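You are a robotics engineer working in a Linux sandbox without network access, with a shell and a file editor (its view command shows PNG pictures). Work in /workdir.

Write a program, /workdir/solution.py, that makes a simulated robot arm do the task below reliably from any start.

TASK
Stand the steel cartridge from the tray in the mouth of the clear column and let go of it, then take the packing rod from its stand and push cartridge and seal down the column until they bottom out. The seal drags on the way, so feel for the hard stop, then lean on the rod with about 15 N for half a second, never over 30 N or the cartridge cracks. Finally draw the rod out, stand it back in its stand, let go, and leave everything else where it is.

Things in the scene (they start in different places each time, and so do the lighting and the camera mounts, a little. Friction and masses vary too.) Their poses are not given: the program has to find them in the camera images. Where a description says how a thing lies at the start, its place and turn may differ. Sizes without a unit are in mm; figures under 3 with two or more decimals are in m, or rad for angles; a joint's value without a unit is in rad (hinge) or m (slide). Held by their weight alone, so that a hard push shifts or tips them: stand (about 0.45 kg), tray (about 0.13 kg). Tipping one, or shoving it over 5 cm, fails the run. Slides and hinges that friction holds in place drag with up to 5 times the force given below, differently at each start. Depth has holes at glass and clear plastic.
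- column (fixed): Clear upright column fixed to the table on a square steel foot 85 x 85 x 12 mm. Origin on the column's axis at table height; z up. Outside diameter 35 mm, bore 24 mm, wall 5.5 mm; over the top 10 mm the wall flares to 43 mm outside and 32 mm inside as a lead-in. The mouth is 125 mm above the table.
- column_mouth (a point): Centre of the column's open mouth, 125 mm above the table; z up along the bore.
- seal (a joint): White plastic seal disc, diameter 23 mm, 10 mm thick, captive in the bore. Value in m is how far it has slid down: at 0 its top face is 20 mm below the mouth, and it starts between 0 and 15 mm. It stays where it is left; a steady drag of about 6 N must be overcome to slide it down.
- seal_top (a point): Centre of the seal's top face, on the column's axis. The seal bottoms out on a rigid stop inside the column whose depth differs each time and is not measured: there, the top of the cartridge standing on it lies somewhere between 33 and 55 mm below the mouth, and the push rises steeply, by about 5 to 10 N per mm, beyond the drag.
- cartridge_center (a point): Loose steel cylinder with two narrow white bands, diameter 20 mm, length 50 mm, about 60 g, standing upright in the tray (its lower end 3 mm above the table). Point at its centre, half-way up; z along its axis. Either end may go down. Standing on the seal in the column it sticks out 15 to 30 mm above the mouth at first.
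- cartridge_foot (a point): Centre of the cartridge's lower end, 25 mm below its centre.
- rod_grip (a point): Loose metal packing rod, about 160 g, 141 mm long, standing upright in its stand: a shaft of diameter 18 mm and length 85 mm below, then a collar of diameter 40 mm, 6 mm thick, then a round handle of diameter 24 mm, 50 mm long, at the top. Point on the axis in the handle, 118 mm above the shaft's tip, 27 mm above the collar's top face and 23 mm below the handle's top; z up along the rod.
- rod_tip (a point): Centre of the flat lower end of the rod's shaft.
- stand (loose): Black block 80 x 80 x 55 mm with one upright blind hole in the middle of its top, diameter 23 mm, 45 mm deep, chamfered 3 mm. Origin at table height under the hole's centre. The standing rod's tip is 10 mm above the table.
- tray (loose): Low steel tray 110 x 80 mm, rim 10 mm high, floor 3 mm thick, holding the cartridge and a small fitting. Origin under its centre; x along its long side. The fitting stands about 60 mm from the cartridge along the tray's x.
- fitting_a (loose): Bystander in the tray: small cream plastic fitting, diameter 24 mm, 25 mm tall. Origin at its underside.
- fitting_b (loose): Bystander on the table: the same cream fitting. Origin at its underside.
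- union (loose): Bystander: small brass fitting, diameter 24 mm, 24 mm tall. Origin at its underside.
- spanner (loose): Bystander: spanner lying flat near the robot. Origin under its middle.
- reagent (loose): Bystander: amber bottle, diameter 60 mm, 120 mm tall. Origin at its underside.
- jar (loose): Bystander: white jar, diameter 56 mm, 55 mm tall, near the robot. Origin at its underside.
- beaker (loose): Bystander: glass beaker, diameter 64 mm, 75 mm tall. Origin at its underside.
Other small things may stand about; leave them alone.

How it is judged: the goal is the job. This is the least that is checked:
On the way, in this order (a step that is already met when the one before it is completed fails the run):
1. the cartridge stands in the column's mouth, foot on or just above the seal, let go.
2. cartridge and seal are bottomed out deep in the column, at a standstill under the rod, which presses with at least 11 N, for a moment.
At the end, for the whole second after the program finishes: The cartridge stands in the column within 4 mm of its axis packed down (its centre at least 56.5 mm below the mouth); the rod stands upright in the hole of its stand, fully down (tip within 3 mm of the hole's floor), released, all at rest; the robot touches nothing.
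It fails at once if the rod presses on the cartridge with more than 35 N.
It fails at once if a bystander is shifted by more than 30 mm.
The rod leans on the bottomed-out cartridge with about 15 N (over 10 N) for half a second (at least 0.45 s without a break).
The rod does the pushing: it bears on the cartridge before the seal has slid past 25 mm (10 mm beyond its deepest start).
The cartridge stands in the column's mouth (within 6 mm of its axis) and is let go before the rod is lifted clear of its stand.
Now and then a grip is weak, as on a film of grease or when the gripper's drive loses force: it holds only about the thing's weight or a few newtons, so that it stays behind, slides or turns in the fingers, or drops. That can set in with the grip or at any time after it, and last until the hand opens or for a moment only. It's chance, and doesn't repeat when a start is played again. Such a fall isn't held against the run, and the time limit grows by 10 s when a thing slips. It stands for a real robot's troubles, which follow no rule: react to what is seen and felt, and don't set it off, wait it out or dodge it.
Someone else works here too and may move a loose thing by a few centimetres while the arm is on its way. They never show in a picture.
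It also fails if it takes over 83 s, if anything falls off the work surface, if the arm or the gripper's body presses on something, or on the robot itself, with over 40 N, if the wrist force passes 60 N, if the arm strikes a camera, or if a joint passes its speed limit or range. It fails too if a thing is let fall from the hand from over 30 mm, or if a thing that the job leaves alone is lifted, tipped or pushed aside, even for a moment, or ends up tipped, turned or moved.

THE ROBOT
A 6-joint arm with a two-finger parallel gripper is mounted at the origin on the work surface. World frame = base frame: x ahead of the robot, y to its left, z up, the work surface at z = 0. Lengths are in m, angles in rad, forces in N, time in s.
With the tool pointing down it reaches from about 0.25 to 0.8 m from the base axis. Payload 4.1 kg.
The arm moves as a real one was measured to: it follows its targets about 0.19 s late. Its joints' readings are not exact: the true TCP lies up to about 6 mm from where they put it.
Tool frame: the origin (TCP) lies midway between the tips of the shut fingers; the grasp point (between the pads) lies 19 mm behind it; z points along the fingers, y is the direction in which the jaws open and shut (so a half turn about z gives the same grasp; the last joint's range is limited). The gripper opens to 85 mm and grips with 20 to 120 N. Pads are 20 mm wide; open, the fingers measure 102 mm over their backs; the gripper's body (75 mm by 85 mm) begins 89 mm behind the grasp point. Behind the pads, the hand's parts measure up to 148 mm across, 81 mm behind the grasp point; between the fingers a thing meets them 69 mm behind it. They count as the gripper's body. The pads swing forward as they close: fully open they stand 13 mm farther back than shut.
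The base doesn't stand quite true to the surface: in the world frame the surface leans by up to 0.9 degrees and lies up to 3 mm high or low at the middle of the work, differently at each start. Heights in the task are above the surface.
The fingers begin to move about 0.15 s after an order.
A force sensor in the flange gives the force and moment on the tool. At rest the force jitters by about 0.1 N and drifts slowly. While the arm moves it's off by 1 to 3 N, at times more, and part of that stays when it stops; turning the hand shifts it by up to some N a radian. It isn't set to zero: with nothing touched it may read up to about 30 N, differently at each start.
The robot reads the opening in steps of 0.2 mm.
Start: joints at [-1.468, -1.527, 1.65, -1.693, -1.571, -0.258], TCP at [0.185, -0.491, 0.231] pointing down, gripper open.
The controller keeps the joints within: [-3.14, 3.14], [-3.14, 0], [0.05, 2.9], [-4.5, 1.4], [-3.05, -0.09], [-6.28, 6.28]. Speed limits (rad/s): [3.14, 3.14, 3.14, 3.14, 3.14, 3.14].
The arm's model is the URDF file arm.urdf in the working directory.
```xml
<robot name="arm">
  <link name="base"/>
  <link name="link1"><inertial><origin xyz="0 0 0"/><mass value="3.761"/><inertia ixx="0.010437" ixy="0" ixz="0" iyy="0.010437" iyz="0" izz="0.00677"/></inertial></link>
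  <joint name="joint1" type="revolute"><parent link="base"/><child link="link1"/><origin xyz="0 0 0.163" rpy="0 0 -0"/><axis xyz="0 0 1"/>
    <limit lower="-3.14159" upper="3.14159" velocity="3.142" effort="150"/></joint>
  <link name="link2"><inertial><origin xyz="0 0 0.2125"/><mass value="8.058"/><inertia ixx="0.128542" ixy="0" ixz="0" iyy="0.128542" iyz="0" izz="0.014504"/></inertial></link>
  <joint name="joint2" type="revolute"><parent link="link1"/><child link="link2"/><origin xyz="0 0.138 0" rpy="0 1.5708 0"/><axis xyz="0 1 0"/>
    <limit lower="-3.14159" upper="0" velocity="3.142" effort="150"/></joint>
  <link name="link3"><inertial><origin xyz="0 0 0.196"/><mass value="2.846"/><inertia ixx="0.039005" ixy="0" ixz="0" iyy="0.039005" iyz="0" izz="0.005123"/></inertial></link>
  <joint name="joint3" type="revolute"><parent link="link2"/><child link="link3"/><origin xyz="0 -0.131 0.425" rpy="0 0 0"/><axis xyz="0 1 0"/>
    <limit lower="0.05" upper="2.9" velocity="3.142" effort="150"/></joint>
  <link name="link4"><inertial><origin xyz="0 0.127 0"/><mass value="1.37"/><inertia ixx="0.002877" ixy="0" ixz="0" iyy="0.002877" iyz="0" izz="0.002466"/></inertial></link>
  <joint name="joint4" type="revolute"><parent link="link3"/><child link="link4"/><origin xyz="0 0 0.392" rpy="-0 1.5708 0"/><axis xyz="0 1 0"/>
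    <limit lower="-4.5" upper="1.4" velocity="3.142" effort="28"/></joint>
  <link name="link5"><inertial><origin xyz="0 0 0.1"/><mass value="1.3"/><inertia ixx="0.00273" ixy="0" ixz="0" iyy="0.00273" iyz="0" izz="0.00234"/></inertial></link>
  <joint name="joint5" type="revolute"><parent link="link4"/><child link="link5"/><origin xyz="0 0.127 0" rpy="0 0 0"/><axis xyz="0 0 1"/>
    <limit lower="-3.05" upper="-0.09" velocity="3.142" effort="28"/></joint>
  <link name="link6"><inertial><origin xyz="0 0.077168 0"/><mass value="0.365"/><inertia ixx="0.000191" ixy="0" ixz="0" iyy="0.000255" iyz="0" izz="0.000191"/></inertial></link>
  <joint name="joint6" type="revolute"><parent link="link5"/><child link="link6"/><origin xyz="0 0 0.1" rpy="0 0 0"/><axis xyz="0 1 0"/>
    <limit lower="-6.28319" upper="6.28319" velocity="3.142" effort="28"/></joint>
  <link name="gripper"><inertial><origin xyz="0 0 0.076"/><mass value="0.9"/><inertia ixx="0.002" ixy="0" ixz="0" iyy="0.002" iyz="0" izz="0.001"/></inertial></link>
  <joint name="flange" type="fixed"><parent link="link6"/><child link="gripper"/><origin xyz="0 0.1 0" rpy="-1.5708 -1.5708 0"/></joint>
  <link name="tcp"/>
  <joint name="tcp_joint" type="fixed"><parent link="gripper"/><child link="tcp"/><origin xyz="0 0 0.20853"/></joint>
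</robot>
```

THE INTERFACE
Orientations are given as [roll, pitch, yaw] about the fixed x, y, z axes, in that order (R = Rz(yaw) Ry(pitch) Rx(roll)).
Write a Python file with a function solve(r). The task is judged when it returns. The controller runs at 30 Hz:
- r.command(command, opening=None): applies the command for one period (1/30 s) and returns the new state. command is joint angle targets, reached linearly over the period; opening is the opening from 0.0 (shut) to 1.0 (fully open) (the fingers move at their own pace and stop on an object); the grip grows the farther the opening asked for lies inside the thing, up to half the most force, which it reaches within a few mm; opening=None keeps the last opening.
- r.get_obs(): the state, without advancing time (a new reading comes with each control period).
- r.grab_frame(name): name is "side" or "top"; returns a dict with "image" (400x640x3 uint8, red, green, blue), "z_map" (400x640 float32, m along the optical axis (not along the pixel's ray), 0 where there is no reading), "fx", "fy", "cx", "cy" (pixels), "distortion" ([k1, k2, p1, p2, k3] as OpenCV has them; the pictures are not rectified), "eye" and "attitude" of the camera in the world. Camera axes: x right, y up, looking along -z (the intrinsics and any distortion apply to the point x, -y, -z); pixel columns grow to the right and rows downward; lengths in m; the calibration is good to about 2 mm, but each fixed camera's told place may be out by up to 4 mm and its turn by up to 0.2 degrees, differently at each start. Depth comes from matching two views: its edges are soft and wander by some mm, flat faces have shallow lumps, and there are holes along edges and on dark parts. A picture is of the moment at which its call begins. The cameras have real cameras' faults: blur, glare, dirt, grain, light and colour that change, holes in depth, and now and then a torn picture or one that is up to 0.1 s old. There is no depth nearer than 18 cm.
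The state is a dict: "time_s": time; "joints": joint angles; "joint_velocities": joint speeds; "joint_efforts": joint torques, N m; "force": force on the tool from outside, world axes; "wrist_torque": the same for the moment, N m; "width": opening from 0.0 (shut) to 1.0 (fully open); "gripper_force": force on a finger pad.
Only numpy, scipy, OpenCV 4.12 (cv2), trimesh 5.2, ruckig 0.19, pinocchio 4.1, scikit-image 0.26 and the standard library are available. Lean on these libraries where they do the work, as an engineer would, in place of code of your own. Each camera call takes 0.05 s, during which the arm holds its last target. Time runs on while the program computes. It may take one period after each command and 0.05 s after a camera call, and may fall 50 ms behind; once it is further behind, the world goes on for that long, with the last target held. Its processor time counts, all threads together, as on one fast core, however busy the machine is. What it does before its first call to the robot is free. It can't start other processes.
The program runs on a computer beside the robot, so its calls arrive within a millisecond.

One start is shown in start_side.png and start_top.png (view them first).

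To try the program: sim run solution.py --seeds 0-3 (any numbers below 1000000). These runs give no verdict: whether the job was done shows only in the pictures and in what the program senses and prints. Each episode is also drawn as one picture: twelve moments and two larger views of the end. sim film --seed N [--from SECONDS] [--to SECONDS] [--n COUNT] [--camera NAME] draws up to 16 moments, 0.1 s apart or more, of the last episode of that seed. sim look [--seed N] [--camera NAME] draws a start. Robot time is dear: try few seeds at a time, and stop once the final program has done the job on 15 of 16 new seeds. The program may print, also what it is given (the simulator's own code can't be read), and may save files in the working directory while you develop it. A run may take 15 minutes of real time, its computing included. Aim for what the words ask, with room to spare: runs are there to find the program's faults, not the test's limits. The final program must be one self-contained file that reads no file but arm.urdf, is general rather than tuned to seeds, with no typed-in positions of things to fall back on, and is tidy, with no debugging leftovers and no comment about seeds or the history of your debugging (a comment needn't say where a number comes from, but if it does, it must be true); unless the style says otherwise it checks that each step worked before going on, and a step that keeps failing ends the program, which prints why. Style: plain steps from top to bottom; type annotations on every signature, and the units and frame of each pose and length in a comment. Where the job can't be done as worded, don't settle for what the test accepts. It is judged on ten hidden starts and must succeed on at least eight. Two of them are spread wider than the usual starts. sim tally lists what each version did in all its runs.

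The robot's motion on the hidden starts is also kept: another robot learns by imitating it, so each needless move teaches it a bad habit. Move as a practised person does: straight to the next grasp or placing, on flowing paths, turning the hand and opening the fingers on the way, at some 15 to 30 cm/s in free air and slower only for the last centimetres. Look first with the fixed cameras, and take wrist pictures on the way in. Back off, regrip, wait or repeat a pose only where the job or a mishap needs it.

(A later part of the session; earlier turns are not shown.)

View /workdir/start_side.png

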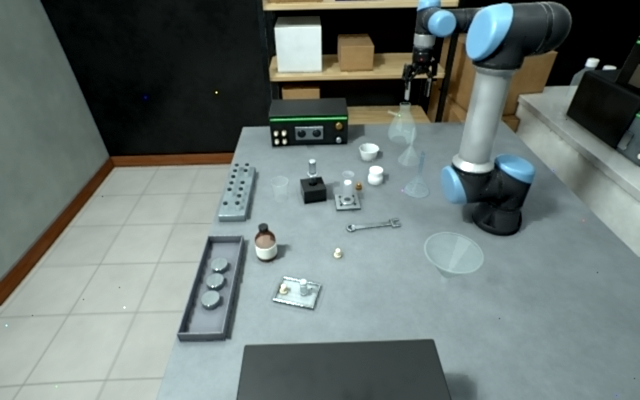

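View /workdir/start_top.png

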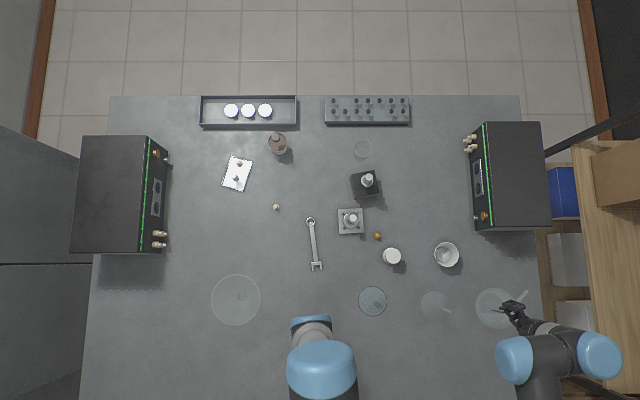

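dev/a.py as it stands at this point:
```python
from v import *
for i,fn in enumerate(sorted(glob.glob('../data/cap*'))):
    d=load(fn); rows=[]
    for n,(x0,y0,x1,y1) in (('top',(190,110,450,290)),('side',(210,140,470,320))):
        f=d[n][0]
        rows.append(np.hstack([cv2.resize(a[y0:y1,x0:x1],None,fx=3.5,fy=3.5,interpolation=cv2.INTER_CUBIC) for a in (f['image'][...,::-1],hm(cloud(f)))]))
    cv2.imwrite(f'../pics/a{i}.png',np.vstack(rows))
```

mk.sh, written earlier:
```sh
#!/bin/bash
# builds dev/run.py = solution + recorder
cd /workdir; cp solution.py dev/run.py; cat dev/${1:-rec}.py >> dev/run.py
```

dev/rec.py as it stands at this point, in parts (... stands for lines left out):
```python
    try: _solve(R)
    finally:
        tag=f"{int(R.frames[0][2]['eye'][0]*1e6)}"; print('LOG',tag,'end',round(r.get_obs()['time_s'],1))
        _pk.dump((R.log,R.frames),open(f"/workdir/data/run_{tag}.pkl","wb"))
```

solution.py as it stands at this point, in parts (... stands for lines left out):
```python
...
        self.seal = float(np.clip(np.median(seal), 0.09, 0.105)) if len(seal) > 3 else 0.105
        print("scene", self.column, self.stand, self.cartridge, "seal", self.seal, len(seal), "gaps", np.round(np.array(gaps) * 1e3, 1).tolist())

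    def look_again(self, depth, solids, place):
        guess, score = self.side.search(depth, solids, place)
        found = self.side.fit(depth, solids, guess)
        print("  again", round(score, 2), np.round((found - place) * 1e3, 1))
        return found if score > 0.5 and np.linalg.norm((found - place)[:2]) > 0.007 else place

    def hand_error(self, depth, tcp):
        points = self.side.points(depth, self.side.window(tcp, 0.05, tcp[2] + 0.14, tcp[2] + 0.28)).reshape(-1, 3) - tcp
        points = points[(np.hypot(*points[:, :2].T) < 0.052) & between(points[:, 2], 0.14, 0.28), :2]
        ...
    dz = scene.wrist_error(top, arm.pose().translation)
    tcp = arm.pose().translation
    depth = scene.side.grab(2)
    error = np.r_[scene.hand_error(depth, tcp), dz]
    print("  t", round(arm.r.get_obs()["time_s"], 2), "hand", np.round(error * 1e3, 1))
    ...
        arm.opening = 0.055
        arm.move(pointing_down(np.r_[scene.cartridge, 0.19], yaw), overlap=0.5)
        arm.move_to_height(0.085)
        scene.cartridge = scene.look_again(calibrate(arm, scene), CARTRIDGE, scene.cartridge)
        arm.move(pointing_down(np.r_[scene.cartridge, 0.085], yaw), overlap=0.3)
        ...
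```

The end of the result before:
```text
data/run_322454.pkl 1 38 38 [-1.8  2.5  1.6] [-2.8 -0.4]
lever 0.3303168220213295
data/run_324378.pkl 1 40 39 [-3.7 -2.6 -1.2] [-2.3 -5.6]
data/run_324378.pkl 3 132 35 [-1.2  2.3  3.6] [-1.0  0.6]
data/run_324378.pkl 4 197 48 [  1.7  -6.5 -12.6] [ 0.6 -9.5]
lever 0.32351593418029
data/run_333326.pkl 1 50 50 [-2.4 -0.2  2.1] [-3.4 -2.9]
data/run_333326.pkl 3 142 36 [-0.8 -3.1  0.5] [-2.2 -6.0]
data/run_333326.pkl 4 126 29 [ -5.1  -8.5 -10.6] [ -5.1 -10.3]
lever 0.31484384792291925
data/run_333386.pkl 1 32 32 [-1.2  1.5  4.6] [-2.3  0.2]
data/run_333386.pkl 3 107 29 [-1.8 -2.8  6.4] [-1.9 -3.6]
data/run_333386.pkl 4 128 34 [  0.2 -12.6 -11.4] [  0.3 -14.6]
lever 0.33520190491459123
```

```bash
cd /workdir; cat > solution.py <<'E'
"""Stand a cartridge in a clear column, pack it down with a rod, and put the rod back in its stand.

Lengths are in m, angles in rad, forces in N and times in s. Unless a comment says otherwise, everything is in
the table frame: the world frame, tipped and shifted so that the work surface is its plane z = 0.
    A "place" is [x, y] or [x, y, yaw] of a thing that stands on the table.
    A "pose" is [x, y, z, roll, pitch, yaw] of the TCP. Roll pi and pitch 0 point the fingers straight down.
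    A "depth" is a camera's z_map: m along its optical axis, 0 where there is no reading.
"""

from collections import deque
from dataclasses import dataclass
from typing import Any, NamedTuple

import cv2
import numpy as np
import pinocchio as pin
import ruckig
from scipy.optimize import least_squares

cv2.setNumThreads(1)

Array = np.ndarray
Window = tuple[slice, slice]  # rows and columns of a picture


class Solid(NamedTuple):
    """An upright cylinder or square block."""
    square: bool
    half: float  # m, radius or half the side
    low: float   # m above the table
    high: float  # m above the table


class Part(NamedTuple):
    """A round thing that the hand carries."""
    name: str
    length: float    # m
    diameter: float  # m, where it is gripped
    hang: float      # m, from its foot up its axis to the TCP when it is gripped standing


class Lie(NamedTuple):
    """How a fallen part lies."""
    foot: Array  # m, table frame: centre of the end that belongs at the bottom
    axis: Array  # unit vector, table frame: from the foot along the part


class Mishap(Exception):
    """A step went wrong and is worth another try."""


class Slip(Mishap):
    """The grip has weakened, or the part has moved between the fingers."""


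class Failure(Exception):
    """The job cannot go on."""


# The things, in m. Heights are above the table.
CARTRIDGE = Part("cartridge", 0.050, 0.020, 0.036)
ROD = Part("rod", 0.141, 0.024, 0.100)
CARTRIDGE_SHAPE = [Solid(False, 0.010, 0.003, 0.053)]
STAND_SHAPE = [Solid(True, 0.040, 0.0, 0.055)]
STAND_AND_ROD_SHAPE = STAND_SHAPE + [Solid(False, 0.009, 0.055, 0.095), Solid(False, 0.020, 0.095, 0.101),
                                     Solid(False, 0.012, 0.101, 0.151)]
COLUMN_FOOT_SHAPE = [Solid(True, 0.0425, 0.0, 0.012)]
TRAY_FLOOR = 0.003
STAND_TOP, STAND_FLOOR = 0.055, 0.010
MOUTH = 0.125
SEAL_RANGE = (0.090, 0.105)  # the seal's top at the start
STOP_RANGE = (0.070, 0.092)  # the cartridge's top once it has bottomed out
CLEAR = 0.178                # whatever travels this high passes over the rod and the loaded column

# The hand, in m, in the tool frame.
FULL_OPENING, OPENING = 0.085, 0.056
BODY_RADIUS, BODY_SPAN = 0.0362, (0.14, 0.28)  # the round stretch behind the fingers, as the side camera sees it
BODY_BIAS = 0.0022                             # a fit to it lands this far to that camera's left of the fingers
WRIST_CAP = 0.3595                             # the flat top of the wrist, behind the TCP
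SENSOR = 0.30                                  # the point that the wrist torque is taken about, behind the TCP
HAND_OUTLINE = np.array(                       # points just outside the open fingers, knuckles and body
    [(x, side * y, -back) for x in (-0.025, 0.0, 0.025) for side in (-1, 1) for y, back in
     [(0.035, 0.01), (0.05, 0.01), (0.05, 0.03), (0.065, 0.045), (0.05, 0.06), (0.065, 0.06), (0.08, 0.06),
      (0.06, 0.08), (0.075, 0.08), (0.09, 0.08), (0.07, 0.1), (0.09, 0.1), (0.08, 0.125)]]
    + [(0.055 * np.cos(angle), 0.055 * np.sin(angle), -back)
       for angle in np.arange(12) * np.pi / 6 for back in np.arange(0.11, 0.37, 0.03)])
JAWS_ACROSS = -np.pi / 2  # rad, the yaw at which the side camera looks in between the fingers

# The arm.
TICK = 1 / 30        # s
STIFFNESS = 15000.0  # N/m, of the arm against a push from below
JOINT_MARGIN = np.array([0.1, 0.1, 0.3, 0.1, 0.3, 0.1])  # rad, kept from the limits and the singular poses at them
JOINT_STEP = 2.5 * TICK  # rad, the most that a joint is asked to turn in one period

# The job.
LEAN_FORCE, LEAN_TIME = 15.0, 0.7  # N, s
MOST_FORCE = 26.0                  # N, where pushing stops whatever the drag
ATTEMPTS = 4

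UP = np.array([0.0, 0.0, 1.0])
MIDDLE = np.array([0.5, 0.0, 0.0])  # m, world frame: the point that the table's lean is measured about
GRID = 0.002                        # m, the cell of a plan view, which covers the arm's reach in front of it
GRID_X, GRID_Y = np.arange(0.15, 0.9, GRID), np.arange(-0.56, 0.56, GRID)


# ---------------------------------------------------------------------------------------------------- seeing

def between(values: Array, low: float, high: float) -> Array:
    return (values > low) & (values < high)


def merged(frames: list[dict[str, Any]]) -> Array:
    """The mean depth of several frames."""
    stack = np.stack([frame["z_map"] for frame in frames])
    count = (stack > 0).sum(0, dtype=np.float32)
    return np.where(2 * count >= len(stack), stack.sum(0) / np.maximum(count, 1), 0)


def table_frame(plane: Array) -> pin.SE3:
    """The table frame in the world frame, from the surface's [x slope, y slope, height in m at MIDDLE]."""
    rotation = pin.Quaternion.FromTwoVectors(UP, np.array([-plane[0], -plane[1], 1.0])).matrix()
    return pin.SE3(rotation, MIDDLE + plane[2] * UP - rotation @ MIDDLE)


class Camera:
    """A fixed depth camera, levelled on the table as it sees it."""

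    def __init__(self, r: Any, name: str) -> None:
        self.r, self.name = r, name
        frames = [r.grab_frame(name) for _ in range(3)]
        frame, self.first = frames[0], merged(frames)  # `first` is the depth of the untouched scene
        self.matrix = np.array([[frame["fx"], 0, frame["cx"]], [0, frame["fy"], frame["cy"]], [0, 0, 1]])
        self.distortion = np.asarray(frame["distortion"], float)
        rows, columns = self.first.shape
        pixels = np.mgrid[:rows, :columns][::-1].reshape(2, -1).T.astype(np.float32)
        rays = np.c_[cv2.undistortPoints(pixels[:, None], self.matrix, self.distortion)[:, 0], np.ones(len(pixels))]
        rotation = pin.rpy.rpyToMatrix(np.asarray(frame["attitude"], float)) @ np.diag([1.0, -1.0, -1.0])

        surface = frame["eye"] + rays[::3] @ rotation.T * self.first.reshape(-1, 1)[::3] - MIDDLE  # m, world axes
        surface = surface[(abs(surface) < [0.3, 0.45, 0.03]).all(1)]
        design, flat = np.c_[surface[:, :2], np.ones(len(surface))], np.ones(len(surface), bool)
        for tolerance in (0.012, 0.006, 0.004, 0.004):  # m
            self.plane = np.linalg.lstsq(design[flat], surface[flat, 2], rcond=None)[0]
            flat = abs(surface[:, 2] - design @ self.plane) < tolerance

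        mount = table_frame(self.plane).actInv(pin.SE3(rotation, np.asarray(frame["eye"], float)))
        self.eye, self.rotation = mount.translation.copy(), mount.rotation.copy()  # m, table frame
        self.rays = (rays @ self.rotation.T).reshape(rows, columns, 3).astype(np.float32)  # table frame, per m depth

    def grab(self, count: int) -> Array:
        return merged([self.r.grab_frame(self.name) for _ in range(count)])

    def project(self, points: Array) -> Array:
        """The pixels [column, row] of points (m, table frame)."""
        local = (points - self.eye) @ self.rotation
        return cv2.projectPoints(local, np.zeros(3), np.zeros(3), self.matrix, self.distortion)[0][:, 0]

    def window(self, place: Array, reach: float, low: float, high: float) -> Window:
        """The pixels that cover `reach` (m) around a place, between two heights (m)."""
        sides = (-reach, reach)
        pixels = self.project(np.array([[place[0] + x, place[1] + y, z]
                                        for x in sides for y in sides for z in (low, high)]))
        size = np.array(self.first.shape[::-1])
        first = np.clip(pixels.min(0), 0, size - 4).astype(int)
        last = np.clip(pixels.max(0) + 2, first + 4, size).astype(int)
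        return np.s_[first[1]:last[1], first[0]:last[0]]

    def points(self, depth: Array, window: Window = np.s_[:, :]) -> Array:
        """The point (m, table frame) that each pixel sees, NaN in holes."""
        return self.eye + self.rays[window] * np.where(depth[window] > 0, depth[window], np.nan)[..., None]

    def points_near(self, depth: Array, place: Array, radius: float, low: float, high: float) -> Array:
        """The points (m, table frame) seen within `radius` (m) of a place, between two heights (m)."""
        points = self.points(depth, self.window(place, radius, low, high)).reshape(-1, 3)
        return points[(np.hypot(*(points[:, :2] - place[:2]).T) < radius) & between(points[:, 2], low, high)]

    def heading(self, place: Array) -> Array:
        """The unit vector [x, y] from the camera towards a place."""
        towards = place[:2] - self.eye[:2]
        return towards / np.linalg.norm(towards)

    def sees_past(self, depth: Array, points: Array) -> Array:
        """Which of the points (m, table frame) are seen to lie in free air."""
        pixels = np.clip(self.project(points).round().astype(int), 0, np.array(depth.shape[::-1]) - 1)
        return depth[pixels[:, 1], pixels[:, 0]] > (points - self.eye) @ self.rotation[:, 2] + 0.005

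    def plan_view(self, depth: Array, z: float) -> Array:
        """The height (m) seen in the direction of each grid cell, with the grid laid `z` (m) above the table."""
        to_ray = self.rotation.T @ np.c_[[0, GRID, 0], [GRID, 0, 0], np.array([GRID_X[0], GRID_Y[0], z]) - self.eye]
        maps = cv2.initUndistortRectifyMap(self.matrix, self.distortion, np.linalg.inv(to_ray), np.eye(3),
                                           (len(GRID_Y), len(GRID_X)), cv2.CV_32FC1)
        heights = np.where(depth > 0, self.eye[2] + self.rays[..., 2] * depth, np.nan)
        return cv2.remap(heights.astype(np.float32), *maps, cv2.INTER_NEAREST)

    def render(self, rays: Array, shape: list[Solid], place: Array) -> Array:
        """The depth along rays (3 x rows x columns) of a shape that stands at a place on a bare table."""
        ex, ey, ez = (float(value) for value in self.eye - [place[0], place[1], 0])
        dx, dy, dz = rays
        depth = -ez / dz
        for solid in shape:
            if solid.square:
                c, s = float(np.cos(place[2])), float(np.sin(place[2]))
                slabs = [(c * dx + s * dy + 1e-9, c * ex + s * ey), (c * dy - s * dx + 1e-9, c * ey - s * ex)]
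                spans = [(-start / slope, solid.half / abs(slope)) for slope, start in slabs]
            else:
                level = dx * dx + dy * dy
                chord = (solid.half ** 2 - (ex * dy - ey * dx) ** 2 / level) / level
                spans = [(-(ex * dx + ey * dy) / level, np.sign(chord) * np.sqrt(abs(chord)))]
            near, far = (solid.high - ez) / dz, (solid.low - ez) / dz
            for middle, spread in spans:
                near, far = np.maximum(near, middle - spread), np.minimum(far, middle + spread)
            depth = np.where(near < far, np.minimum(depth, near), depth)
        return depth

    def fit(self, depth: Array, shape: list[Solid], guess: Array) -> Array:
        """The place, near a guessed one, at which a shape explains the depth best."""
        window = self.window(guess, shape[0].half * 1.2 + 0.012, 0.0, shape[-1].high)
        seen = depth[window]
        fine = 3 if seen.size < 1500 else 2
        rays = cv2.resize(self.rays[window], None, fx=fine, fy=fine).transpose(2, 0, 1).copy()
        steps = np.array([0.001, 0.001, 0.03])[:len(guess)]  # m, m, rad

        def misfit(place: Array) -> Array:
            model = cv2.resize(self.render(rays, shape, place), seen.shape[::-1], interpolation=cv2.INTER_AREA)
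            return np.where(seen > 0, cv2.GaussianBlur(model, (0, 0), 0.85) - seen, 0).ravel().astype(float)

        def slopes(place: Array) -> Array:
            return np.stack([(misfit(place + d) - misfit(place - d)) / (2 * d.sum()) for d in np.diag(steps)], 1)

        return least_squares(misfit, guess, slopes, loss="cauchy", f_scale=0.008, x_scale=steps,
                             max_nfev=8, xtol=1e-4, ftol=3e-3).x

    def search(self, depth: Array, shape: list[Solid], last: Array) -> tuple[Array, float]:
        """The rough place of a shape within 7 cm of its last one, and how well it matches there (up to 1)."""
        half, high = shape[0].half, shape[0].high
        band = (0.032, high + 0.01)  # m: above the fittings and below the waiting fingers
        inner, outer = (self.window(last, half * 1.2 + margin, 0.0, high) for margin in (0.012, 0.08))
        rays = self.rays[inner].transpose(2, 0, 1)
        template = between(self.eye[2] + rays[2] * self.render(rays, shape[:1], last), *band)
        seen = between(self.points(depth, outer)[..., 2], *band)
        scores = cv2.matchTemplate(seen.astype(np.float32), template.astype(np.float32), cv2.TM_CCOEFF_NORMED)
        _, score, _, (column, row) = cv2.minMaxLoc(scores)
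        centre = np.argwhere(template).mean(0).round().astype(int)
        was, now = self.rays[inner][tuple(centre)], self.rays[outer][tuple(centre + [row, column])]
        place = last.copy()
        place[:2] += (now[:2] / now[2] - was[:2] / was[2]) * (np.mean(band) - self.eye[2])
        return place, score


def share(mask: Array, inner: float, outer: float) -> Array:
    """For each cell of a plan view, the share of a ring around it (radii in m) that lies in the mask."""
    cells = int(outer / GRID)
    radius = np.hypot(*np.mgrid[-cells:cells + 1, -cells:cells + 1]) * GRID
    ring = ((radius >= inner) & (radius <= outer)).astype(np.float32)
    return cv2.filter2D(mask.astype(np.float32), -1, ring / ring.sum())


def best_place(score: Array, least: float) -> Array | None:
    """The place with the best score in a plan view, if that is good enough."""
    _, best, _, (column, row) = cv2.minMaxLoc(cv2.GaussianBlur(score, (0, 0), 1.5))
    return np.array([GRID_X[row], GRID_Y[column]]) if best > least else None


def with_yaw(face: Array, place: Array) -> Array:
    """The place of a square about 0.08 m wide, with the yaw shown by its corners in a plan-view mask."""
    rows, columns = np.nonzero(face & between(np.hypot(GRID_X[:, None] - place[0], GRID_Y - place[1]), 0.04, 0.056))
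    corners = np.arctan2(GRID_Y[columns] - place[1], GRID_X[rows] - place[0])
    return np.r_[place, np.angle(-np.exp(4j * corners).sum()) / 4]


class Scene:
    """Where the things are, as the two cameras see them."""

    def __init__(self, r: Any) -> None:
        self.top, self.side = top, side = Camera(r, "top"), Camera(r, "side")
        self.table = table_frame((top.plane + side.plane) / 2)
        self.column = self.find_column(top.first)        # place
        self.stand = self.find_stand(top.first)          # place
        self.cartridge = self.find_cartridge(top.first)  # place
        for name, place in (("column", self.column), ("stand", self.stand), ("cartridge", self.cartridge)):
            if place is None:
                raise Failure(f"the top camera does not show the {name}")
        seal = top.points_near(top.first, self.column, 0.012, SEAL_RANGE[0] - 0.01, SEAL_RANGE[1] + 0.01)[:, 2]
        self.seal = float(np.clip(np.median(seal), *SEAL_RANGE)) if len(seal) > 3 else SEAL_RANGE[1]  # m, its top

        # Shift the side camera until it agrees with the top one.
        things = [(COLUMN_FOOT_SHAPE, self.column), (STAND_AND_ROD_SHAPE, self.stand),
                  (CARTRIDGE_SHAPE, self.cartridge)]
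        side.eye[:2] += np.median([(place - side.fit(side.first, shape, place))[:2] for shape, place in things], 0)

    def find_column(self, depth: Array) -> Array | None:
        """The place of a low, wide foot around something clear or tall, in a top depth."""
        foot = between(self.top.plan_view(depth, 0.012), 0.007, 0.018)
        tube = ~(self.top.plan_view(depth, 0.06) < 0.07)
        place = best_place(share(foot, 0.026, 0.041) * share(tube, 0.0, 0.015), 0.3)
        return None if place is None else self.top.fit(depth, COLUMN_FOOT_SHAPE, with_yaw(foot, place))

    def find_stand(self, depth: Array) -> Array | None:
        """The place of a free-standing block as wide and high as the stand, in a top depth."""
        heights = self.top.plan_view(depth, STAND_TOP)
        face = between(heights, STAND_TOP - 0.008, STAND_TOP + 0.008)
        place = best_place(share(face, 0.02, 0.038) * share(~(heights > 0.045), 0.058, 0.066) ** 2, 0.35)
        return None if place is None else self.top.fit(depth, STAND_AND_ROD_SHAPE, with_yaw(face, place))

    def find_cartridge(self, depth: Array) -> Array | None:
        """The place of a thin post as high as the cartridge, by preference on the tray's floor, in a top depth."""
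        heights = self.top.plan_view(depth, TRAY_FLOOR + CARTRIDGE.length)
        tray = share(between(self.top.plan_view(depth, TRAY_FLOOR), 0.0015, 0.013), 0.018, 0.034)
        post = share(between(heights, 0.036, 0.062), 0.0, 0.007) * share(heights < 0.02, 0.024, 0.034) ** 3
        place = best_place(post * (1 + tray) / 2, 0.45)
        return None if place is None else self.top.fit(depth, CARTRIDGE_SHAPE, place)

    def find_fallen(self, depth: Array, part: Part) -> Lie | None:
        """How a part lies on its side, from what is new in a top depth."""
        points = self.top.points(depth)
        before = np.nan_to_num(self.top.points(self.top.first)[..., 2])
        before[before > 0.035] = 0.0  # a tall thing can have been taken or moved away
        new = (points[..., 2] > before + 0.008) & between(points[..., 2], 0.011, 0.06)
        new &= between(points[..., 0], GRID_X[0], GRID_X[-1]) & between(points[..., 1], GRID_Y[0], GRID_Y[-1])
        blobs = cv2.morphologyEx(new.astype(np.uint8), cv2.MORPH_OPEN, np.ones((3, 3), np.uint8))
        _, labels, stats, _ = cv2.connectedComponentsWithStats(blobs)
        best, least = None, 0.5
        for label in np.flatnonzero(between(stats[:, cv2.CC_STAT_AREA], 25, 800)):
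            blob = points[labels == label]
            middle = blob[:, :2].mean(0)
            directions = np.linalg.svd(blob[:, :2] - middle, full_matrices=False)[2]
            along, across = directions @ (blob[:, :2] - middle).T
            misfit = (abs(np.ptp(along) / part.length - 1) + abs(np.ptp(across) / (2 * part.diameter) - 0.6) / 2
                      + max(np.percentile(blob[:, 2], 90) - 2 * part.diameter, 0) / 0.02)
            if misfit < least:
                centre = middle + directions[0] * (along.min() + along.max()) / 2
                best, least = (blob, centre, directions[0]), misfit
        return None if best is None else lie_of(part, *best)

    def look_again(self, depth: Array, shape: list[Solid], last: Array) -> tuple[Array, bool]:
        """The place of a loose thing that may have been moved, from a side depth, and whether it was seen."""
        place, score = self.side.search(depth, shape, last)
        if score < 0.6:
            return last, False
        if np.linalg.norm(place - last) > 0.004:
            place = self.side.fit(depth, shape, place)
        return (place if np.linalg.norm((place - last)[:2]) > 0.006 else last), True

    def top_of(self, camera: Camera, depth: Array, place: Array, low: float, high: float) -> Array | None:
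        """The centre (m, table frame) of the top of a part that stands near a place and ends between two heights."""
        points = camera.points_near(depth, place, 0.03, low, high)
        if len(points) < 12:
            return None
        z = np.percentile(points[:, 2], 90)
        return np.r_[np.median(points[points[:, 2] > z - 0.005, :2], axis=0), z]

    def hand_error(self, side: Array, top: Array, tcp: Array) -> Array:
        """How far (m, table frame) the cameras see the downward-pointing hand from where the joints put its TCP."""
        error = np.zeros(3)
        body = self.side.points_near(side, tcp, 0.052, tcp[2] + BODY_SPAN[0], tcp[2] + BODY_SPAN[1])[:, :2] - tcp[:2]
        if len(body) > 100:
            ahead = self.side.heading(tcp)
            error[:2] = least_squares(lambda xy: np.hypot(*(body - xy).T) - BODY_RADIUS, np.zeros(2), loss="cauchy",
                                      f_scale=0.003).x - BODY_BIAS * np.array([-ahead[1], ahead[0]])
        cap = self.top.points_near(top, tcp, 0.02, tcp[2] + WRIST_CAP - 0.016, tcp[2] + WRIST_CAP + 0.016)
        if len(cap) > 30:
            error[2] = np.median(cap[:, 2]) - tcp[2] - WRIST_CAP
        return error

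    def held_foot(self, depth: Array, tcp: Array, floor: float) -> Array | None:
        """The foot (m, table frame) of a part that hangs from the fingers above the height `floor` (m)."""
        points = self.side.points_near(depth, tcp, 0.04, floor + 0.005, tcp[2] - 0.012)
        if len(points) < 15:
            return None
        points[:, :2] += 0.007 * self.side.heading(tcp)  # from the near face to the axis
        offsets = points - (tcp + 0.01 * UP)
        lean = np.median(offsets[:, :2] / offsets[:, 2:], axis=0)
        points = points[np.hypot(*(offsets[:, :2] - lean * offsets[:, 2:]).T) < 0.008]
        if len(points) < 10:
            return None
        z = np.sort(points[:, 2])[2]
        return np.r_[np.median(points[points[:, 2] < z + 0.025, :2], axis=0), z]

    def obstruction(self, pose: Array) -> int:
        """How many points of the hand's outline at a pose neither camera saw to be in free air."""
        outline = pose[:3] + HAND_OUTLINE @ pin.rpy.rpyToMatrix(pose[3:]).T
        outline = outline[outline[:, 2] > 0.02]
        free = self.top.sees_past(self.top.first, outline) | self.side.sees_past(self.side.first, outline)
        return int(np.sum(~free))


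def lie_of(part: Part, blob: Array, centre: Array, direction: Array) -> Lie:
    """How a part lies, from its points (m, table frame) and their centre [x, y] and long direction [x, y]."""
    if part is CARTRIDGE:
        axis = np.r_[direction, 0.0]
        ridge = max(np.percentile(blob[:, 2], 80), part.diameter)
        return Lie(np.r_[centre, ridge - part.diameter / 2] - axis * part.length / 2, axis)
    # The rod rests on its collar, which is its highest point and lies nearer the handle's end, and on one end.
    collar = blob[blob[:, 2] > np.percentile(blob[:, 2], 92), :2].mean(0)
    direction = direction * np.sign((collar - centre) @ direction)
    along = (blob[:, :2] - centre) @ direction
    shaft, handle = (np.percentile(blob[between(along, *span), 2], 85) for span in ((-0.06, -0.03), (0.04, 0.065)))
    slope = np.arcsin(0.011 / 0.085) if handle - shaft > 0.0 else -np.arcsin(0.008 / 0.050)
    axis = np.r_[direction * np.cos(slope), np.sin(slope)]
    foot_height = 0.020 * np.cos(slope) - 0.088 * np.sin(slope)
    return Lie(np.r_[centre - axis[:2] * part.length / 2, foot_height], axis)


# ---------------------------------------------------------------------------------------------------- moving

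def at_height(pose: Array, z: float) -> Array:
    return np.r_[pose[:2], z, pose[3:]]


@dataclass
class Stroke:
    """A smooth straight move that is under way. Strokes that overlap in time add up to a rounded path."""
    change: Array               # of the pose
    profile: ruckig.Trajectory  # the share of the change against time
    time: float = 0.0           # s
    done: float = 0.0           # share


class Arm:
    """The arm, the gripper and the force sensor."""

    def __init__(self, r: Any, model: pin.Model, table: pin.SE3) -> None:
        self.r, self.model, self.data, self.tcp = r, model, model.createData(), model.getFrameId("tcp")
        self.table = table.copy()  # the table frame in the frame that the joints' readings describe
        self.readings = deque([r.get_obs()], maxlen=6)
        self.joints = np.array(self.readings[-1]["joints"])  # rad, as last commanded
        start = self.forward(self.joints)
        self.target = np.r_[start.translation, pin.rpy.matrixToRpy(start.rotation)]  # pose, as last commanded
        self.target[3] %= 2 * np.pi
        self.goal = self.target.copy()  # pose once all strokes have ended
        self.home = self.target.copy()  # pose that leaves the top camera's view free
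        self.strokes: list[Stroke] = []
        self.opening = FULL_OPENING  # m
        self.zero = np.zeros(6)      # N and N m, world axes: the sensor's reading with nothing touched
        self.held = 0.0              # m, the opening read on gripping; 0 while the hand is empty
        self.foot = np.zeros(3)      # m, tool frame: the foot of the part in the hand
        self.pitch = 0.0             # rad, the pitch at which that part is upright
        self.slipped = False         # whether it may have moved in the fingers

    def forward(self, joints: Array) -> pin.SE3:
        pin.framesForwardKinematics(self.model, self.data, joints)
        return self.table.actInv(self.data.oMf[self.tcp])

    def inverse(self, pose: Array, joints: Array) -> Array:
        """The joint angles for a pose, starting from nearby ones."""
        wanted = pin.SE3(pin.rpy.rpyToMatrix(pose[3:]), pose[:3])
        for _ in range(3):
            error = pin.log6(self.forward(joints).actInv(wanted)).vector
            joints = joints + np.linalg.solve(pin.computeFrameJacobian(self.model, self.data, joints, self.tcp), error)
        return joints

    def reaches(self, pose: Array) -> bool:
        """Whether the straight way to a pose keeps well inside the joints' ranges."""
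        joints = self.joints
        for waypoint in np.linspace(self.target, pose, 16):
            joints = self.inverse(waypoint, joints)
            if not np.all(between(joints, self.model.lowerPositionLimit + JOINT_MARGIN,
                                  self.model.upperPositionLimit - JOINT_MARGIN)):
                return False
        return True

    def position(self) -> Array:
        """Where the TCP is now (m, table frame)."""
        return self.forward(np.array(self.r.get_obs()["joints"])).translation

    def correct(self, error: Array) -> None:
        """Take in that the TCP truly lies `error` (m, table frame) from where it was thought to be."""
        self.table.translation -= self.table.rotation @ error
        self.target[:3] += error
        self.goal[:3] += error

    def width(self) -> float:
        """The opening as read (m). The fingers flex, so it reads up to 5 mm under the size of a gripped part."""
        return self.readings[-1]["width"] * FULL_OPENING

    def weak(self) -> bool:
        return self.readings[-1]["gripper_force"] < 35.0

    def step(self) -> None:
        """Run one control period, and watch the grip."""
        for stroke in self.strokes:
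            stroke.time = min(stroke.time + TICK, stroke.profile.duration)
            done = stroke.profile.at_time(stroke.time)[0][0]
            self.target += (done - stroke.done) * stroke.change
            stroke.done = done
        self.strokes = [stroke for stroke in self.strokes if stroke.time < stroke.profile.duration]
        turn = self.inverse(self.target, self.joints) - self.joints
        self.joints = self.joints + turn * JOINT_STEP / max(abs(turn).max(), JOINT_STEP)
        self.readings.append(self.r.command(self.joints, self.opening / FULL_OPENING))
        if self.held and self.width() < self.held - 0.007:
            self.halt()
            self.held, self.opening = 0.0, OPENING
            raise Mishap("it has slipped out of the fingers")
        if self.held and (self.weak() or abs(self.width() - self.held) > 0.0007):
            self.slipped = True

    def wait(self, seconds: float) -> None:
        for _ in range(round(seconds / TICK)):
            self.step()

    def halt(self, push: float = 0.0) -> None:
        """Stop at the present height, pressing down with about `push` (N) if something is in the way."""
        self.strokes = []
        self.target[2] = self.position()[2] - push / STIFFNESS
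        self.goal = self.target.copy()

    def start(self, goal: Array, speed: float) -> None:
        """Add a stroke to a pose, at a top speed in m/s."""
        change = goal - self.goal
        length = max(np.linalg.norm(change[:3]), 0.22 * np.linalg.norm(change[3:]), 1e-4)  # m
        plan, profile = ruckig.InputParameter(1), ruckig.Trajectory(1)
        plan.target_position = [1.0]
        plan.max_velocity, plan.max_acceleration, plan.max_jerk = [speed / length], [0.8 / length], [4.0 / length]
        ruckig.Ruckig(1).calculate(plan, profile)
        self.strokes.append(Stroke(change, profile))
        self.goal = goal.copy()

    def finish(self, early: float = 0.0, firm: bool = False) -> None:
        """Go on until `early` (s) before the strokes end. With `firm`, a slip interrupts."""
        while any(stroke.profile.duration - stroke.time > early for stroke in self.strokes):
            self.step()
            if np.linalg.norm(self.readings[-1]["force"] - self.readings[0]["force"]) > 25.0:
                self.halt()
                raise Mishap("the hand bumped into something")
            if firm and self.slipped:
                raise Slip("the grip has given way")

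    def move(self, goal: Array, speed: float = 0.28, early: float = 0.0, firm: bool = False) -> None:
        self.start(goal, speed)
        self.finish(early, firm)

    def rise(self, z: float, early: float = 0.0, firm: bool = False) -> None:
        """Go straight up to a TCP height (m), unless the hand is that high already."""
        if self.goal[2] < z:
            self.move(at_height(self.goal, z), 0.22, early, firm)

    def glide(self, velocity: Array) -> None:
        """Move for one period at a velocity (m/s, table frame)."""
        self.target[:3] += velocity * TICK
        self.goal[:3] += velocity * TICK
        self.step()

    def wrench(self, count: int) -> Array:
        return np.mean([np.r_[state["force"], state["wrist_torque"]] for state in self.readings][-count:], axis=0)

    def ease_in(self, speed: float) -> None:
        """Start down at a steady speed (m/s) through free air, and zero the force sensor on the way."""
        for _ in range(7):
            self.glide(-speed * UP)
        self.zero = self.wrench(4)

    def force(self) -> Array:
        """The force (N) on the held part's foot. Across the tool it is taken from the torque, which is quieter."""
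        force, torque = np.split(self.wrench(2) - self.zero, 2)
        lever = pin.rpy.rpyToMatrix(self.target[3:]) @ (self.foot + [0.0, 0.0, SENSOR])  # m, world axes
        return (np.cross(torque, lever) + lever * (lever @ force)) / (lever @ lever)

    def feel_down(self, speed: float) -> None:
        """Go down for one period at up to `speed` (m/s), slowing and giving way when pushed from the side."""
        force = self.force()
        side = max(np.linalg.norm(force[:2]), 1e-6)
        excess = max(side - 0.6 - 0.2 * max(force[2], 0.0), 0.0)  # N, beyond noise and friction
        self.glide(np.r_[force[:2] / side * min(0.004 * excess, 0.010), -speed * max(1 - excess / 1.5, 0.15)])

    def lower(self, z: float, speed: float) -> bool:
        """Feel the way down to a TCP height (m) at a speed (m/s). True if something was met on the way."""
        while self.target[2] > z:
            force = self.force()
            if force[2] > 3.0 + min(np.linalg.norm(force[:2]), 5.0):
                self.halt()
                return True
            self.feel_down(speed)
        return False

    def grip(self, part: Part) -> None:
        """Close the fingers and check that they hold the part."""
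        self.opening = 0.0
        self.wait(0.3)
        for _ in range(30):
            self.step()
            if abs(self.readings[-3]["width"] - self.readings[-1]["width"]) < 0.004:
                break
        if not part.diameter - 0.009 < self.width() < part.diameter + 0.004:
            self.release()
            raise Mishap(f"the fingers missed the {part.name}")
        self.held, self.slipped = self.width(), self.weak()

    def release(self) -> None:
        self.held, self.opening = 0.0, OPENING
        self.wait(0.3)

    def hang(self) -> float:
        """How far (m) the held part's foot is below the TCP when the part is upright."""
        return -(pin.rpy.rpyToMatrix(np.pi, self.pitch, 0.0) @ self.foot)[2]

    def carrying(self, foot: Array, yaw: float) -> Array:
        """The pose that holds the part upright with its foot at a point (m, table frame)."""
        attitude = np.array([np.pi, self.pitch, yaw])
        return np.r_[foot - pin.rpy.rpyToMatrix(attitude) @ self.foot, attitude]

    def foot_position(self) -> Array:
        """Where the held part's foot is now (m, table frame)."""
        return self.position() + pin.rpy.rpyToMatrix(self.target[3:]) @ self.foot


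# ---------------------------------------------------------------------------------------------------- handling

def best_pose(arm: Arm, scene: Scene, poses: list[Array]) -> Array:
    """The reachable pose that is least obstructed and needs least turning."""
    def cost(pose: Array) -> float:
        upright = abs(pose[4]) < 0.01
        awkward = abs(np.sin(pose[5] - JAWS_ACROSS)) if upright else 3 * abs(abs(pose[4]) - np.pi / 4)
        return scene.obstruction(pose) + awkward + 0.3 * abs(pose[5] - arm.goal[5])

    for pose in sorted(poses, key=cost):
        if arm.reaches(pose):
            return pose
    raise Failure("the arm cannot reach the place")


def yaws() -> Array:
    """The yaws (rad) to choose from."""
    return JAWS_ACROSS + np.radians(np.arange(-180, 180, 15))


def calibrate(arm: Arm, scene: Scene) -> Array:
    """Look at the hand and correct the arm by what is seen. Returns the side depth."""
    side = scene.side.grab(2)
    if abs(arm.goal[4]) < 0.01:
        tcp = arm.position()
        arm.correct(scene.hand_error(side, scene.top.grab(1), tcp))
    return side


def reach_over(arm: Arm, grasp: Array, z: float) -> None:
    """Take the opening hand over the things, to the height `z` (m) above a grasp pose."""
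    cruise = max(CLEAR + 0.012, z)  # m
    arm.opening = OPENING
    arm.rise(cruise, early=0.4)
    arm.move(at_height(grasp, cruise), early=0.55)
    arm.move(at_height(grasp, z), 0.22)


def reach_for_standing(arm: Arm, scene: Scene, part: Part, foot: Array) -> tuple[Array, Array]:
    """Bring the hand to just above a part standing on `foot` (m, table frame). Returns the grasp and a side depth."""
    grasp = best_pose(arm, scene, [np.r_[foot + part.hang * UP, np.pi, 0.0, yaw] for yaw in yaws()])
    reach_over(arm, grasp, foot[2] + part.length + 0.028)
    return grasp, calibrate(arm, scene)


def take(arm: Arm, part: Part, grasp: Array, seen: bool, lie: Lie | None = None) -> None:
    """Go down to a grasp pose and grip. The way down is felt unless the part has just been seen."""
    above = at_height(grasp, arm.goal[2])
    arm.move(above, early=0.3 if np.linalg.norm(above - arm.goal) < 0.012 else 0.15)
    arm.foot, arm.pitch = np.zeros(3), 0.0
    if seen:
        arm.move(grasp, 0.15)
    else:
        arm.finish()
        arm.ease_in(0.03)
        if arm.lower(grasp[2] + 0.004, 0.03) or arm.lower(grasp[2], 0.01):
            if arm.goal[2] > grasp[2] + 0.006:
                raise Mishap(f"a finger met something beside the {part.name}")
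    arm.grip(part)
    if lie is None:
        arm.foot = np.array([0.0, 0.0, part.hang])
    else:
        to_tool = pin.rpy.rpyToMatrix(grasp[3:]).T
        arm.foot, axis = to_tool @ (lie.foot - arm.position()), to_tool @ lie.axis
        arm.foot[1], arm.pitch = 0.0, -np.arctan2(axis[0], -axis[2])


def take_fallen(arm: Arm, scene: Scene, part: Part, lie: Lie) -> None:
    """Grip a lying part with the hand slanted towards its foot, so that tipping the hand stands it upright."""
    ends = [lie] + ([Lie(lie.foot + part.length * lie.axis, -lie.axis)] if part is CARTRIDGE else [])
    along = part.hang if part is CARTRIDGE else part.hang + 0.008  # m: slanted pads need room beside the collar
    options = []
    for end in ends:
        yaw = JAWS_ACROSS + (np.arctan2(-end.axis[1], -end.axis[0]) - JAWS_ACROSS + np.pi) % (2 * np.pi) - np.pi
        options += [(np.r_[end.foot + along * end.axis + 0.001 * UP, np.pi, -slant, yaw], end)
                    for slant in np.radians([15, 25, 35, 45, 55])]
    grasp = best_pose(arm, scene, [pose for pose, _ in options])
    reach_over(arm, grasp, grasp[2] + 0.04)
    take(arm, part, grasp, False, next(end for pose, end in options if pose is grasp))


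def regrip(arm: Arm, part: Part) -> None:
    """Open the fingers on a part that stands by itself, and close them afresh."""
    print(f"Gripping the {part.name} afresh.")
    arm.release()
    arm.wait(0.15)
    arm.grip(part)


def lift(arm: Arm, part: Part) -> None:
    """Lift the held part clear of everything. If the grip gives way, set the part back and grip it afresh."""
    start = arm.goal[2]  # m
    for _ in range(ATTEMPTS):
        try:
            arm.rise(CLEAR + arm.hang(), early=0.5, firm=True)
            return
        except Slip:
            arm.halt()
        if arm.goal[2] > start + 0.002:
            arm.wait(0.2)
            arm.ease_in(0.0)
            if arm.lower(start, 0.03) and arm.goal[2] > start + 0.004:
                arm.release()
                raise Mishap("it has slid down in the fingers")
        arm.move(at_height(arm.goal, start))
        regrip(arm, part)
    raise Failure(f"the grip on the {part.name} keeps giving way")


def carry(arm: Arm, scene: Scene, part: Part, place: Array, floor: float, rim: float) -> Array:
    """Bring the held part, upright, to just above `rim` (m) at a place where it is to go down to `floor` (m).

    Checks how it hangs in the fingers, and returns a side depth."""
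    yaw = best_pose(arm, scene, [arm.carrying(np.r_[place[:2], floor], yaw) for yaw in yaws()])[5]
    spare = part.length - part.hang  # m, the farthest that it can slide down and still be held
    try:
        arm.move(arm.carrying(np.r_[place[:2], CLEAR], yaw), early=0.55, firm=True)
        arm.move(arm.carrying(np.r_[place[:2], rim + 0.022], yaw), 0.22)
    except Slip:
        arm.move(arm.carrying(np.r_[place[:2], max(CLEAR, rim + 0.022 + spare)], yaw), 0.22)
    side = calibrate(arm, scene)
    expected, seen = arm.foot_position(), scene.held_foot(side, arm.position(), rim)
    if seen is not None:
        shift = seen - expected
        unsure = arm.slipped or arm.pitch != 0.0
        shift[:2] *= np.linalg.norm(shift[:2]) > (0.003 if unsure else 0.008)
        shift[2] *= shift[2] < (-0.003 if unsure else -0.006)
        arm.foot += pin.rpy.rpyToMatrix(arm.goal[3:]).T @ shift
    return side


def line_up(arm: Arm, place: Array, rim: float, speed: float) -> None:
    """Bring the held part's foot over a place, just above `rim` (m), and start it down at a speed (m/s)."""
    goal = arm.carrying(np.r_[place[:2], rim + 0.016], arm.goal[5])
    arm.move(goal, 0.15, early=0.3 if np.linalg.norm(goal - arm.goal) < 0.015 else 0.0)
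    arm.ease_in(speed)


def set_down(arm: Arm, place: Array, floor: float, rim: float) -> None:
    """Feel the held part into the hole at a place, from its `rim` to its `floor` (heights in m), and let go."""
    line_up(arm, place, rim, 0.025)
    centre, hang = arm.goal[:2].copy(), arm.hang()
    for aside in 0.001 * np.array([(0, 5), (0, -5), (5, 0), (-5, 0), (6, 6), (6, -6), (-6, -6), (-6, 6), (0, 0)]):
        if not arm.lower(rim - 0.011 + hang, 0.025):
            break
        # Caught at the rim: follow the lead-in if it pushes to one side, otherwise try a little aside.
        force = arm.force()
        side = np.linalg.norm(force[:2])
        xy = arm.goal[:2] + 0.0025 * force[:2] / side if side > 0.35 * force[2] else centre + aside
        arm.move(at_height(arm.goal, arm.goal[2] + 0.003), early=0.1)
        arm.move(np.r_[xy, arm.goal[2:]])
    else:
        raise Mishap("it does not go into the hole")
    if not arm.lower(floor + 0.005 + hang, 0.045):
        arm.lower(floor - 0.012 + hang, 0.010)
    if arm.foot_position()[2] > floor + 0.010:
        raise Mishap("it sticks before it is down")
    arm.release()


def stand_back(arm: Arm, scene: Scene) -> Array:
    """Take the arm out of the top camera's view, and return its depth."""
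    arm.move(arm.home)
    arm.wait(0.2)
    return scene.top.grab(3)


def fallen(scene: Scene, depth: Array, part: Part) -> Lie:
    """How a fallen part lies once it has stopped rolling, starting from a top depth."""
    lie = scene.find_fallen(depth, part)
    for _ in range(20):
        last, lie = lie, scene.find_fallen(scene.top.grab(6), part)
        if last is None and lie is None:
            raise Failure(f"the {part.name} has fallen where the top camera does not show it")
        if last is not None and lie is not None:
            middles = [each.foot + each.axis * part.length / 2 for each in (last, lie)]
            if np.linalg.norm(middles[0] - middles[1]) < 0.002:
                return lie
    raise Failure(f"the fallen {part.name} does not come to rest")


# ---------------------------------------------------------------------------------------------------- the job

def take_cartridge(arm: Arm, scene: Scene) -> None:
    grasp, side = reach_for_standing(arm, scene, CARTRIDGE, np.r_[scene.cartridge, TRAY_FLOOR])
    scene.cartridge, seen = scene.look_again(side, CARTRIDGE_SHAPE, scene.cartridge)
    if not seen and scene.side.sees_past(side, np.array([[*scene.cartridge, z] for z in (0.03, 0.04)])).all():
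        raise Mishap("it is no longer where it stood")
    take(arm, CARTRIDGE, np.r_[scene.cartridge, grasp[2:]], seen)


def retake_cartridge(arm: Arm, scene: Scene) -> None:
    """After a mishap, find the cartridge and grip it again, unless it has ended up in the column."""
    arm.rise(CLEAR + 0.012)
    arm.wait(0.2)
    side, protruding = scene.side.grab(2), (MOUTH + 0.004, SEAL_RANGE[1] + CARTRIDGE.length + 0.008)
    if scene.top_of(scene.side, side, scene.column, *protruding) is not None:
        return
    place, seen = scene.look_again(side, CARTRIDGE_SHAPE, scene.cartridge)
    if not seen:
        top = stand_back(arm, scene)
        if scene.top_of(scene.top, top, scene.column, MOUTH - 0.005, protruding[1]) is not None:
            return
        place = scene.find_cartridge(top)
        if place is None:
            take_fallen(arm, scene, CARTRIDGE, fallen(scene, top, CARTRIDGE))
            return
    scene.cartridge = place
    take_cartridge(arm, scene)


def load_cartridge(arm: Arm, scene: Scene) -> None:
    """Stand the cartridge on the seal and let go of it."""
    for attempt in range(ATTEMPTS):
        try:
            if attempt == 0:
                take_cartridge(arm, scene)
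            elif not arm.held:
                retake_cartridge(arm, scene)
            if arm.held:
                lift(arm, CARTRIDGE)
                carry(arm, scene, CARTRIDGE, scene.column, scene.seal, MOUTH)
                set_down(arm, scene.column, scene.seal, MOUTH)
                if not arm.slipped and arm.pitch == 0.0:
                    scene.column[:2] = arm.foot_position()[:2]
            return
        except Mishap as mishap:
            print(f"Cartridge: {mishap}.")
    raise Failure("the cartridge could not be stood in the column")


def take_rod(arm: Arm, scene: Scene) -> None:
    grasp, side = reach_for_standing(arm, scene, ROD, np.r_[scene.stand[:2], STAND_FLOOR])
    scene.stand, seen = scene.look_again(side, STAND_AND_ROD_SHAPE, scene.stand)
    take(arm, ROD, np.r_[scene.stand[:2], grasp[2:]], seen)


def rod_in_stand(scene: Scene, camera: Camera, depth: Array) -> bool:
    """Whether a depth shows the rod's top where it is when the rod is fully down in its stand."""
    z = STAND_FLOOR + ROD.length
    top = scene.top_of(camera, depth, scene.stand, z - 0.025, z + 0.02)
    return top is not None and abs(top[2] - z) < 0.008


def retake_rod(arm: Arm, scene: Scene, packed: bool) -> None:
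    """After a mishap, find the rod and grip it again, unless the packing is done and it is back in its stand."""
    highest = scene.seal + CARTRIDGE.length + ROD.length  # m, its top if it stands on the cartridge
    over_column = np.linalg.norm(arm.goal[:2] - scene.column[:2]) < 0.06
    arm.rise(highest + 0.03 if over_column else CLEAR + 0.012)
    arm.wait(0.2)
    for camera in (scene.side, scene.top):
        depth = camera.grab(2) if camera is scene.side else stand_back(arm, scene)
        if camera is scene.top and (stand := scene.find_stand(depth)) is not None:
            scene.stand = stand
        if rod_in_stand(scene, camera, depth):
            if not packed:
                take_rod(arm, scene)
            return
        top = scene.top_of(camera, depth, scene.column, STOP_RANGE[0] + ROD.length - 0.02, highest + 0.015)
        if top is not None and (over_column or camera is scene.top):
            grasp, _ = reach_for_standing(arm, scene, ROD, top - ROD.length * UP)
            take(arm, ROD, grasp, False)
            return
    take_fallen(arm, scene, ROD, fallen(scene, depth, ROD))


def push_to_stop(arm: Arm, scene: Scene) -> None:
    """Push the cartridge down against the seal's drag until the force rises steeply."""
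    start = scene.seal + CARTRIDGE.length  # m, the cartridge's top
    line_up(arm, scene.column, start, 0.03)
    hang, touched, careful = arm.hang(), False, False
    trail: deque[tuple[float, float]] = deque()  # TCP height (m) and force (N) over the last 3 mm
    drag = 0.0  # N, the most force that the seal has kept sliding under
    while True:
        z, force = arm.position()[2], arm.force()[2]
        if not touched and force > 3.0:
            touched, hang = True, max(hang, z - start)
        trail.append((z, force))
        if trail[0][0] > z + 0.003:
            drag = max(drag, min(each for _, each in trail))
            while trail[0][0] > z + 0.003:
                trail.popleft()
        if touched:
            scene.seal = min(z - hang, start) - CARTRIDGE.length
        if z - hang < STOP_RANGE[0] - 0.02:
            raise Mishap("no hard stop was felt")
        if arm.weak() and z - hang < MOUTH - 0.02:
            arm.halt()
            regrip(arm, ROD)
            trail.clear()

        if not careful and force > 19.0:
            arm.halt(LEAN_FORCE)
            careful = True
        elif careful and force > (min(max(drag + 4.0, 14.0), MOST_FORCE) if drag > 3.0 else MOST_FORCE):
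            arm.halt(LEAN_FORCE)
            break
        careful = careful or arm.target[2] - hang < STOP_RANGE[1] + 0.005
        arm.feel_down(0.03 if not careful else 0.006 if 3.0 < drag < 15.0 else 0.003)
    if z - hang > STOP_RANGE[1] + 0.008:
        raise Mishap("it jams above the hard stop")
    print(f"Hard stop felt {1000 * (MOUTH - z + hang):.0f} mm below the mouth, after a drag of {drag:.1f} N.")


def lean(arm: Arm) -> None:
    """Hold LEAN_FORCE until the rod has stood still under it for LEAN_TIME."""
    heights: deque[float] = deque(maxlen=round(LEAN_TIME / TICK))  # m, of the TCP while the force has been right
    for _ in range(round(8.0 / TICK)):
        excess = arm.force()[2] - LEAN_FORCE  # N
        if abs(excess) < 2.5:
            heights.append(arm.position()[2])
        else:
            heights.clear()
        if len(heights) == heights.maxlen and np.ptp(heights) < 0.0003:
            return
        arm.glide(UP * excess * 2.5 / STIFFNESS)
    raise Mishap("it does not come to a standstill under the lean")


def return_rod(arm: Arm, scene: Scene) -> None:
    """Stand the lifted rod in its stand, let go, and check from above it that it stays there."""
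    side = carry(arm, scene, ROD, scene.stand, STAND_FLOOR, STAND_TOP)
    scene.stand, _ = scene.look_again(side, STAND_SHAPE, scene.stand)
    set_down(arm, scene.stand, STAND_FLOOR, STAND_TOP)
    arm.rise(CLEAR + 0.012)
    arm.wait(0.1)
    if not rod_in_stand(scene, scene.side, scene.side.grab(2)):
        raise Mishap("it is not seen standing in its stand")


def pack_cartridge(arm: Arm, scene: Scene) -> None:
    """Take the rod, pack the cartridge down with it, and put it back."""
    packed = False
    for attempt in range(ATTEMPTS + 1):
        try:
            if attempt == 0:
                take_rod(arm, scene)
            elif not arm.held:
                retake_rod(arm, scene, packed)
            if not arm.held:
                return
            lift(arm, ROD)
            if not packed and arm.pitch != 0.0:  # picked up slanted after a fall: grip it properly first
                return_rod(arm, scene)
                take_rod(arm, scene)
                lift(arm, ROD)
            if not packed:
                top = scene.seal + CARTRIDGE.length  # m
                carry(arm, scene, ROD, scene.column, STOP_RANGE[0], max(top, MOUTH))
                push_to_stop(arm, scene)
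                lean(arm)
                packed = True
                arm.held, arm.slipped = arm.width(), arm.weak()
                lift(arm, ROD)
            return_rod(arm, scene)
            return
        except Mishap as mishap:
            print(f"Rod: {mishap}.")
    raise Failure("the rod could not be put back" if packed else "the cartridge could not be packed down")


def solve(r: Any) -> None:
    model = pin.buildModelFromUrdf("arm.urdf")
    try:
        scene = Scene(r)
        arm = Arm(r, model, scene.table)
        load_cartridge(arm, scene)
        pack_cartridge(arm, scene)
        print("Done: the cartridge is packed and the rod is back in its stand.")
    except Failure as failure:
        print(f"Stopped: {failure}.")
E
cat > dev/rec.py <<'E'


import pickle as _pk, time as _t, sys as _s
np.set_printoptions(precision=1,suppress=True,linewidth=200,floatmode='fixed')
_R=None
def _now(): return f"[{_R.get_obs()['time_s']:.1f}]"
class _Rec:
    def __init__(s,r): s.r=r; s.log=[]; s.frames=[]; s.weak=False; s.hook=None
    def command(s,q,opening=None):
        if s.hook: opening=s.hook(opening)
        o=s.r.command(q,opening); s.log.append((np.array(q),opening,o))
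        w=len(s.log)>30 and all(x[1]==0 for x in s.log[-18:]) and o['gripper_force']<35 and o['width']>.1
        if w and not s.weak: print(_now(),'WEAK GRIP')
        s.weak=w
        return o
    def get_obs(s): return s.r.get_obs()
    def grab_frame(s,n):
        o=s.r.get_obs(); f=s.r.grab_frame(n); s.frames.append((n,o,f)); return f
def _wrap(owner,name,show):
    f=getattr(owner,name) if not isinstance(owner,dict) else owner[name]
    def g(*a,**k):
        v=f(*a,**k); m=show(a,v)
        if m: print(_now(),name,m)
        return v
    setattr(owner,name,g) if not isinstance(owner,dict) else owner.__setitem__(name,g)
_wrap(Scene,'__init__',lambda a,v:f"col {a[0].column[:2]*1e3} stand {a[0].stand[:2]*1e3} cart {a[0].cartridge*1e3} seal {a[0].seal*1e3:.1f}")
_wrap(Scene,'hand_error',lambda a,v:f"{v*1e3}")
_wrap(Camera,'search',lambda a,v:f"{v[1]:.2f} {(v[0]-a[3])[:2]*1e3}")
_wrap(Scene,'look_again',lambda a,v:f"MOVED {(v[0]-a[3])[:2]*1e3}" if v[0] is not a[3] else '' if v[1] else 'UNSEEN')
_wrap(Scene,'held_foot',lambda a,v:'None' if v is None else f"{(v-a[2])*1e3}")
_wrap(Scene,'find_fallen',lambda a,v:'None' if v is None else f"{v.foot*1e3} {v.axis*100}")
_wrap(Scene,'top_of',lambda a,v:'None' if v is None else f"{(v-np.r_[a[3][:2],0])*1e3}")
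_wrap(Arm,'lower',lambda a,v:f"touch z {a[0].foot_position()[2]*1e3:.1f} F {a[0].force()}" if v else '')
_wrap(globals(),'best_pose',lambda a,v:f"{np.degrees(v[4:])} obstr {a[1].obstruction(v)}" if abs(v[5]-JAWS_ACROSS)>.01 or v[4] or a[1].obstruction(v) else '')
_wrap(globals(),'set_down',lambda a,v:f"{(a[0].foot_position()-np.r_[a[1][:2],a[2]])*1e3}")
_wrap(globals(),'lean',lambda a,v:f"peak {max(x[2]['force'][2] for x in _R.log[-120:])-a[0].zero[2]:.1f}")
_solve=solve
def _inject(): pass
def solve(r):
    global _R
    _R=_Rec(r); _inject()
    try: _solve(_R)
    finally:
        tag=f"{int(_R.frames[0][2]['eye'][0]*1e6)}"; print('LOG',tag,'end',round(r.get_obs()['time_s'],1))
        _pk.dump((_R.log,_R.frames),open(f"/workdir/data/run_{tag}.pkl","wb"))
E
mkdir -p data/old; cp data/run_* data/old/; dev/mk.sh; time sim run dev/run.py --seeds 4-7
```

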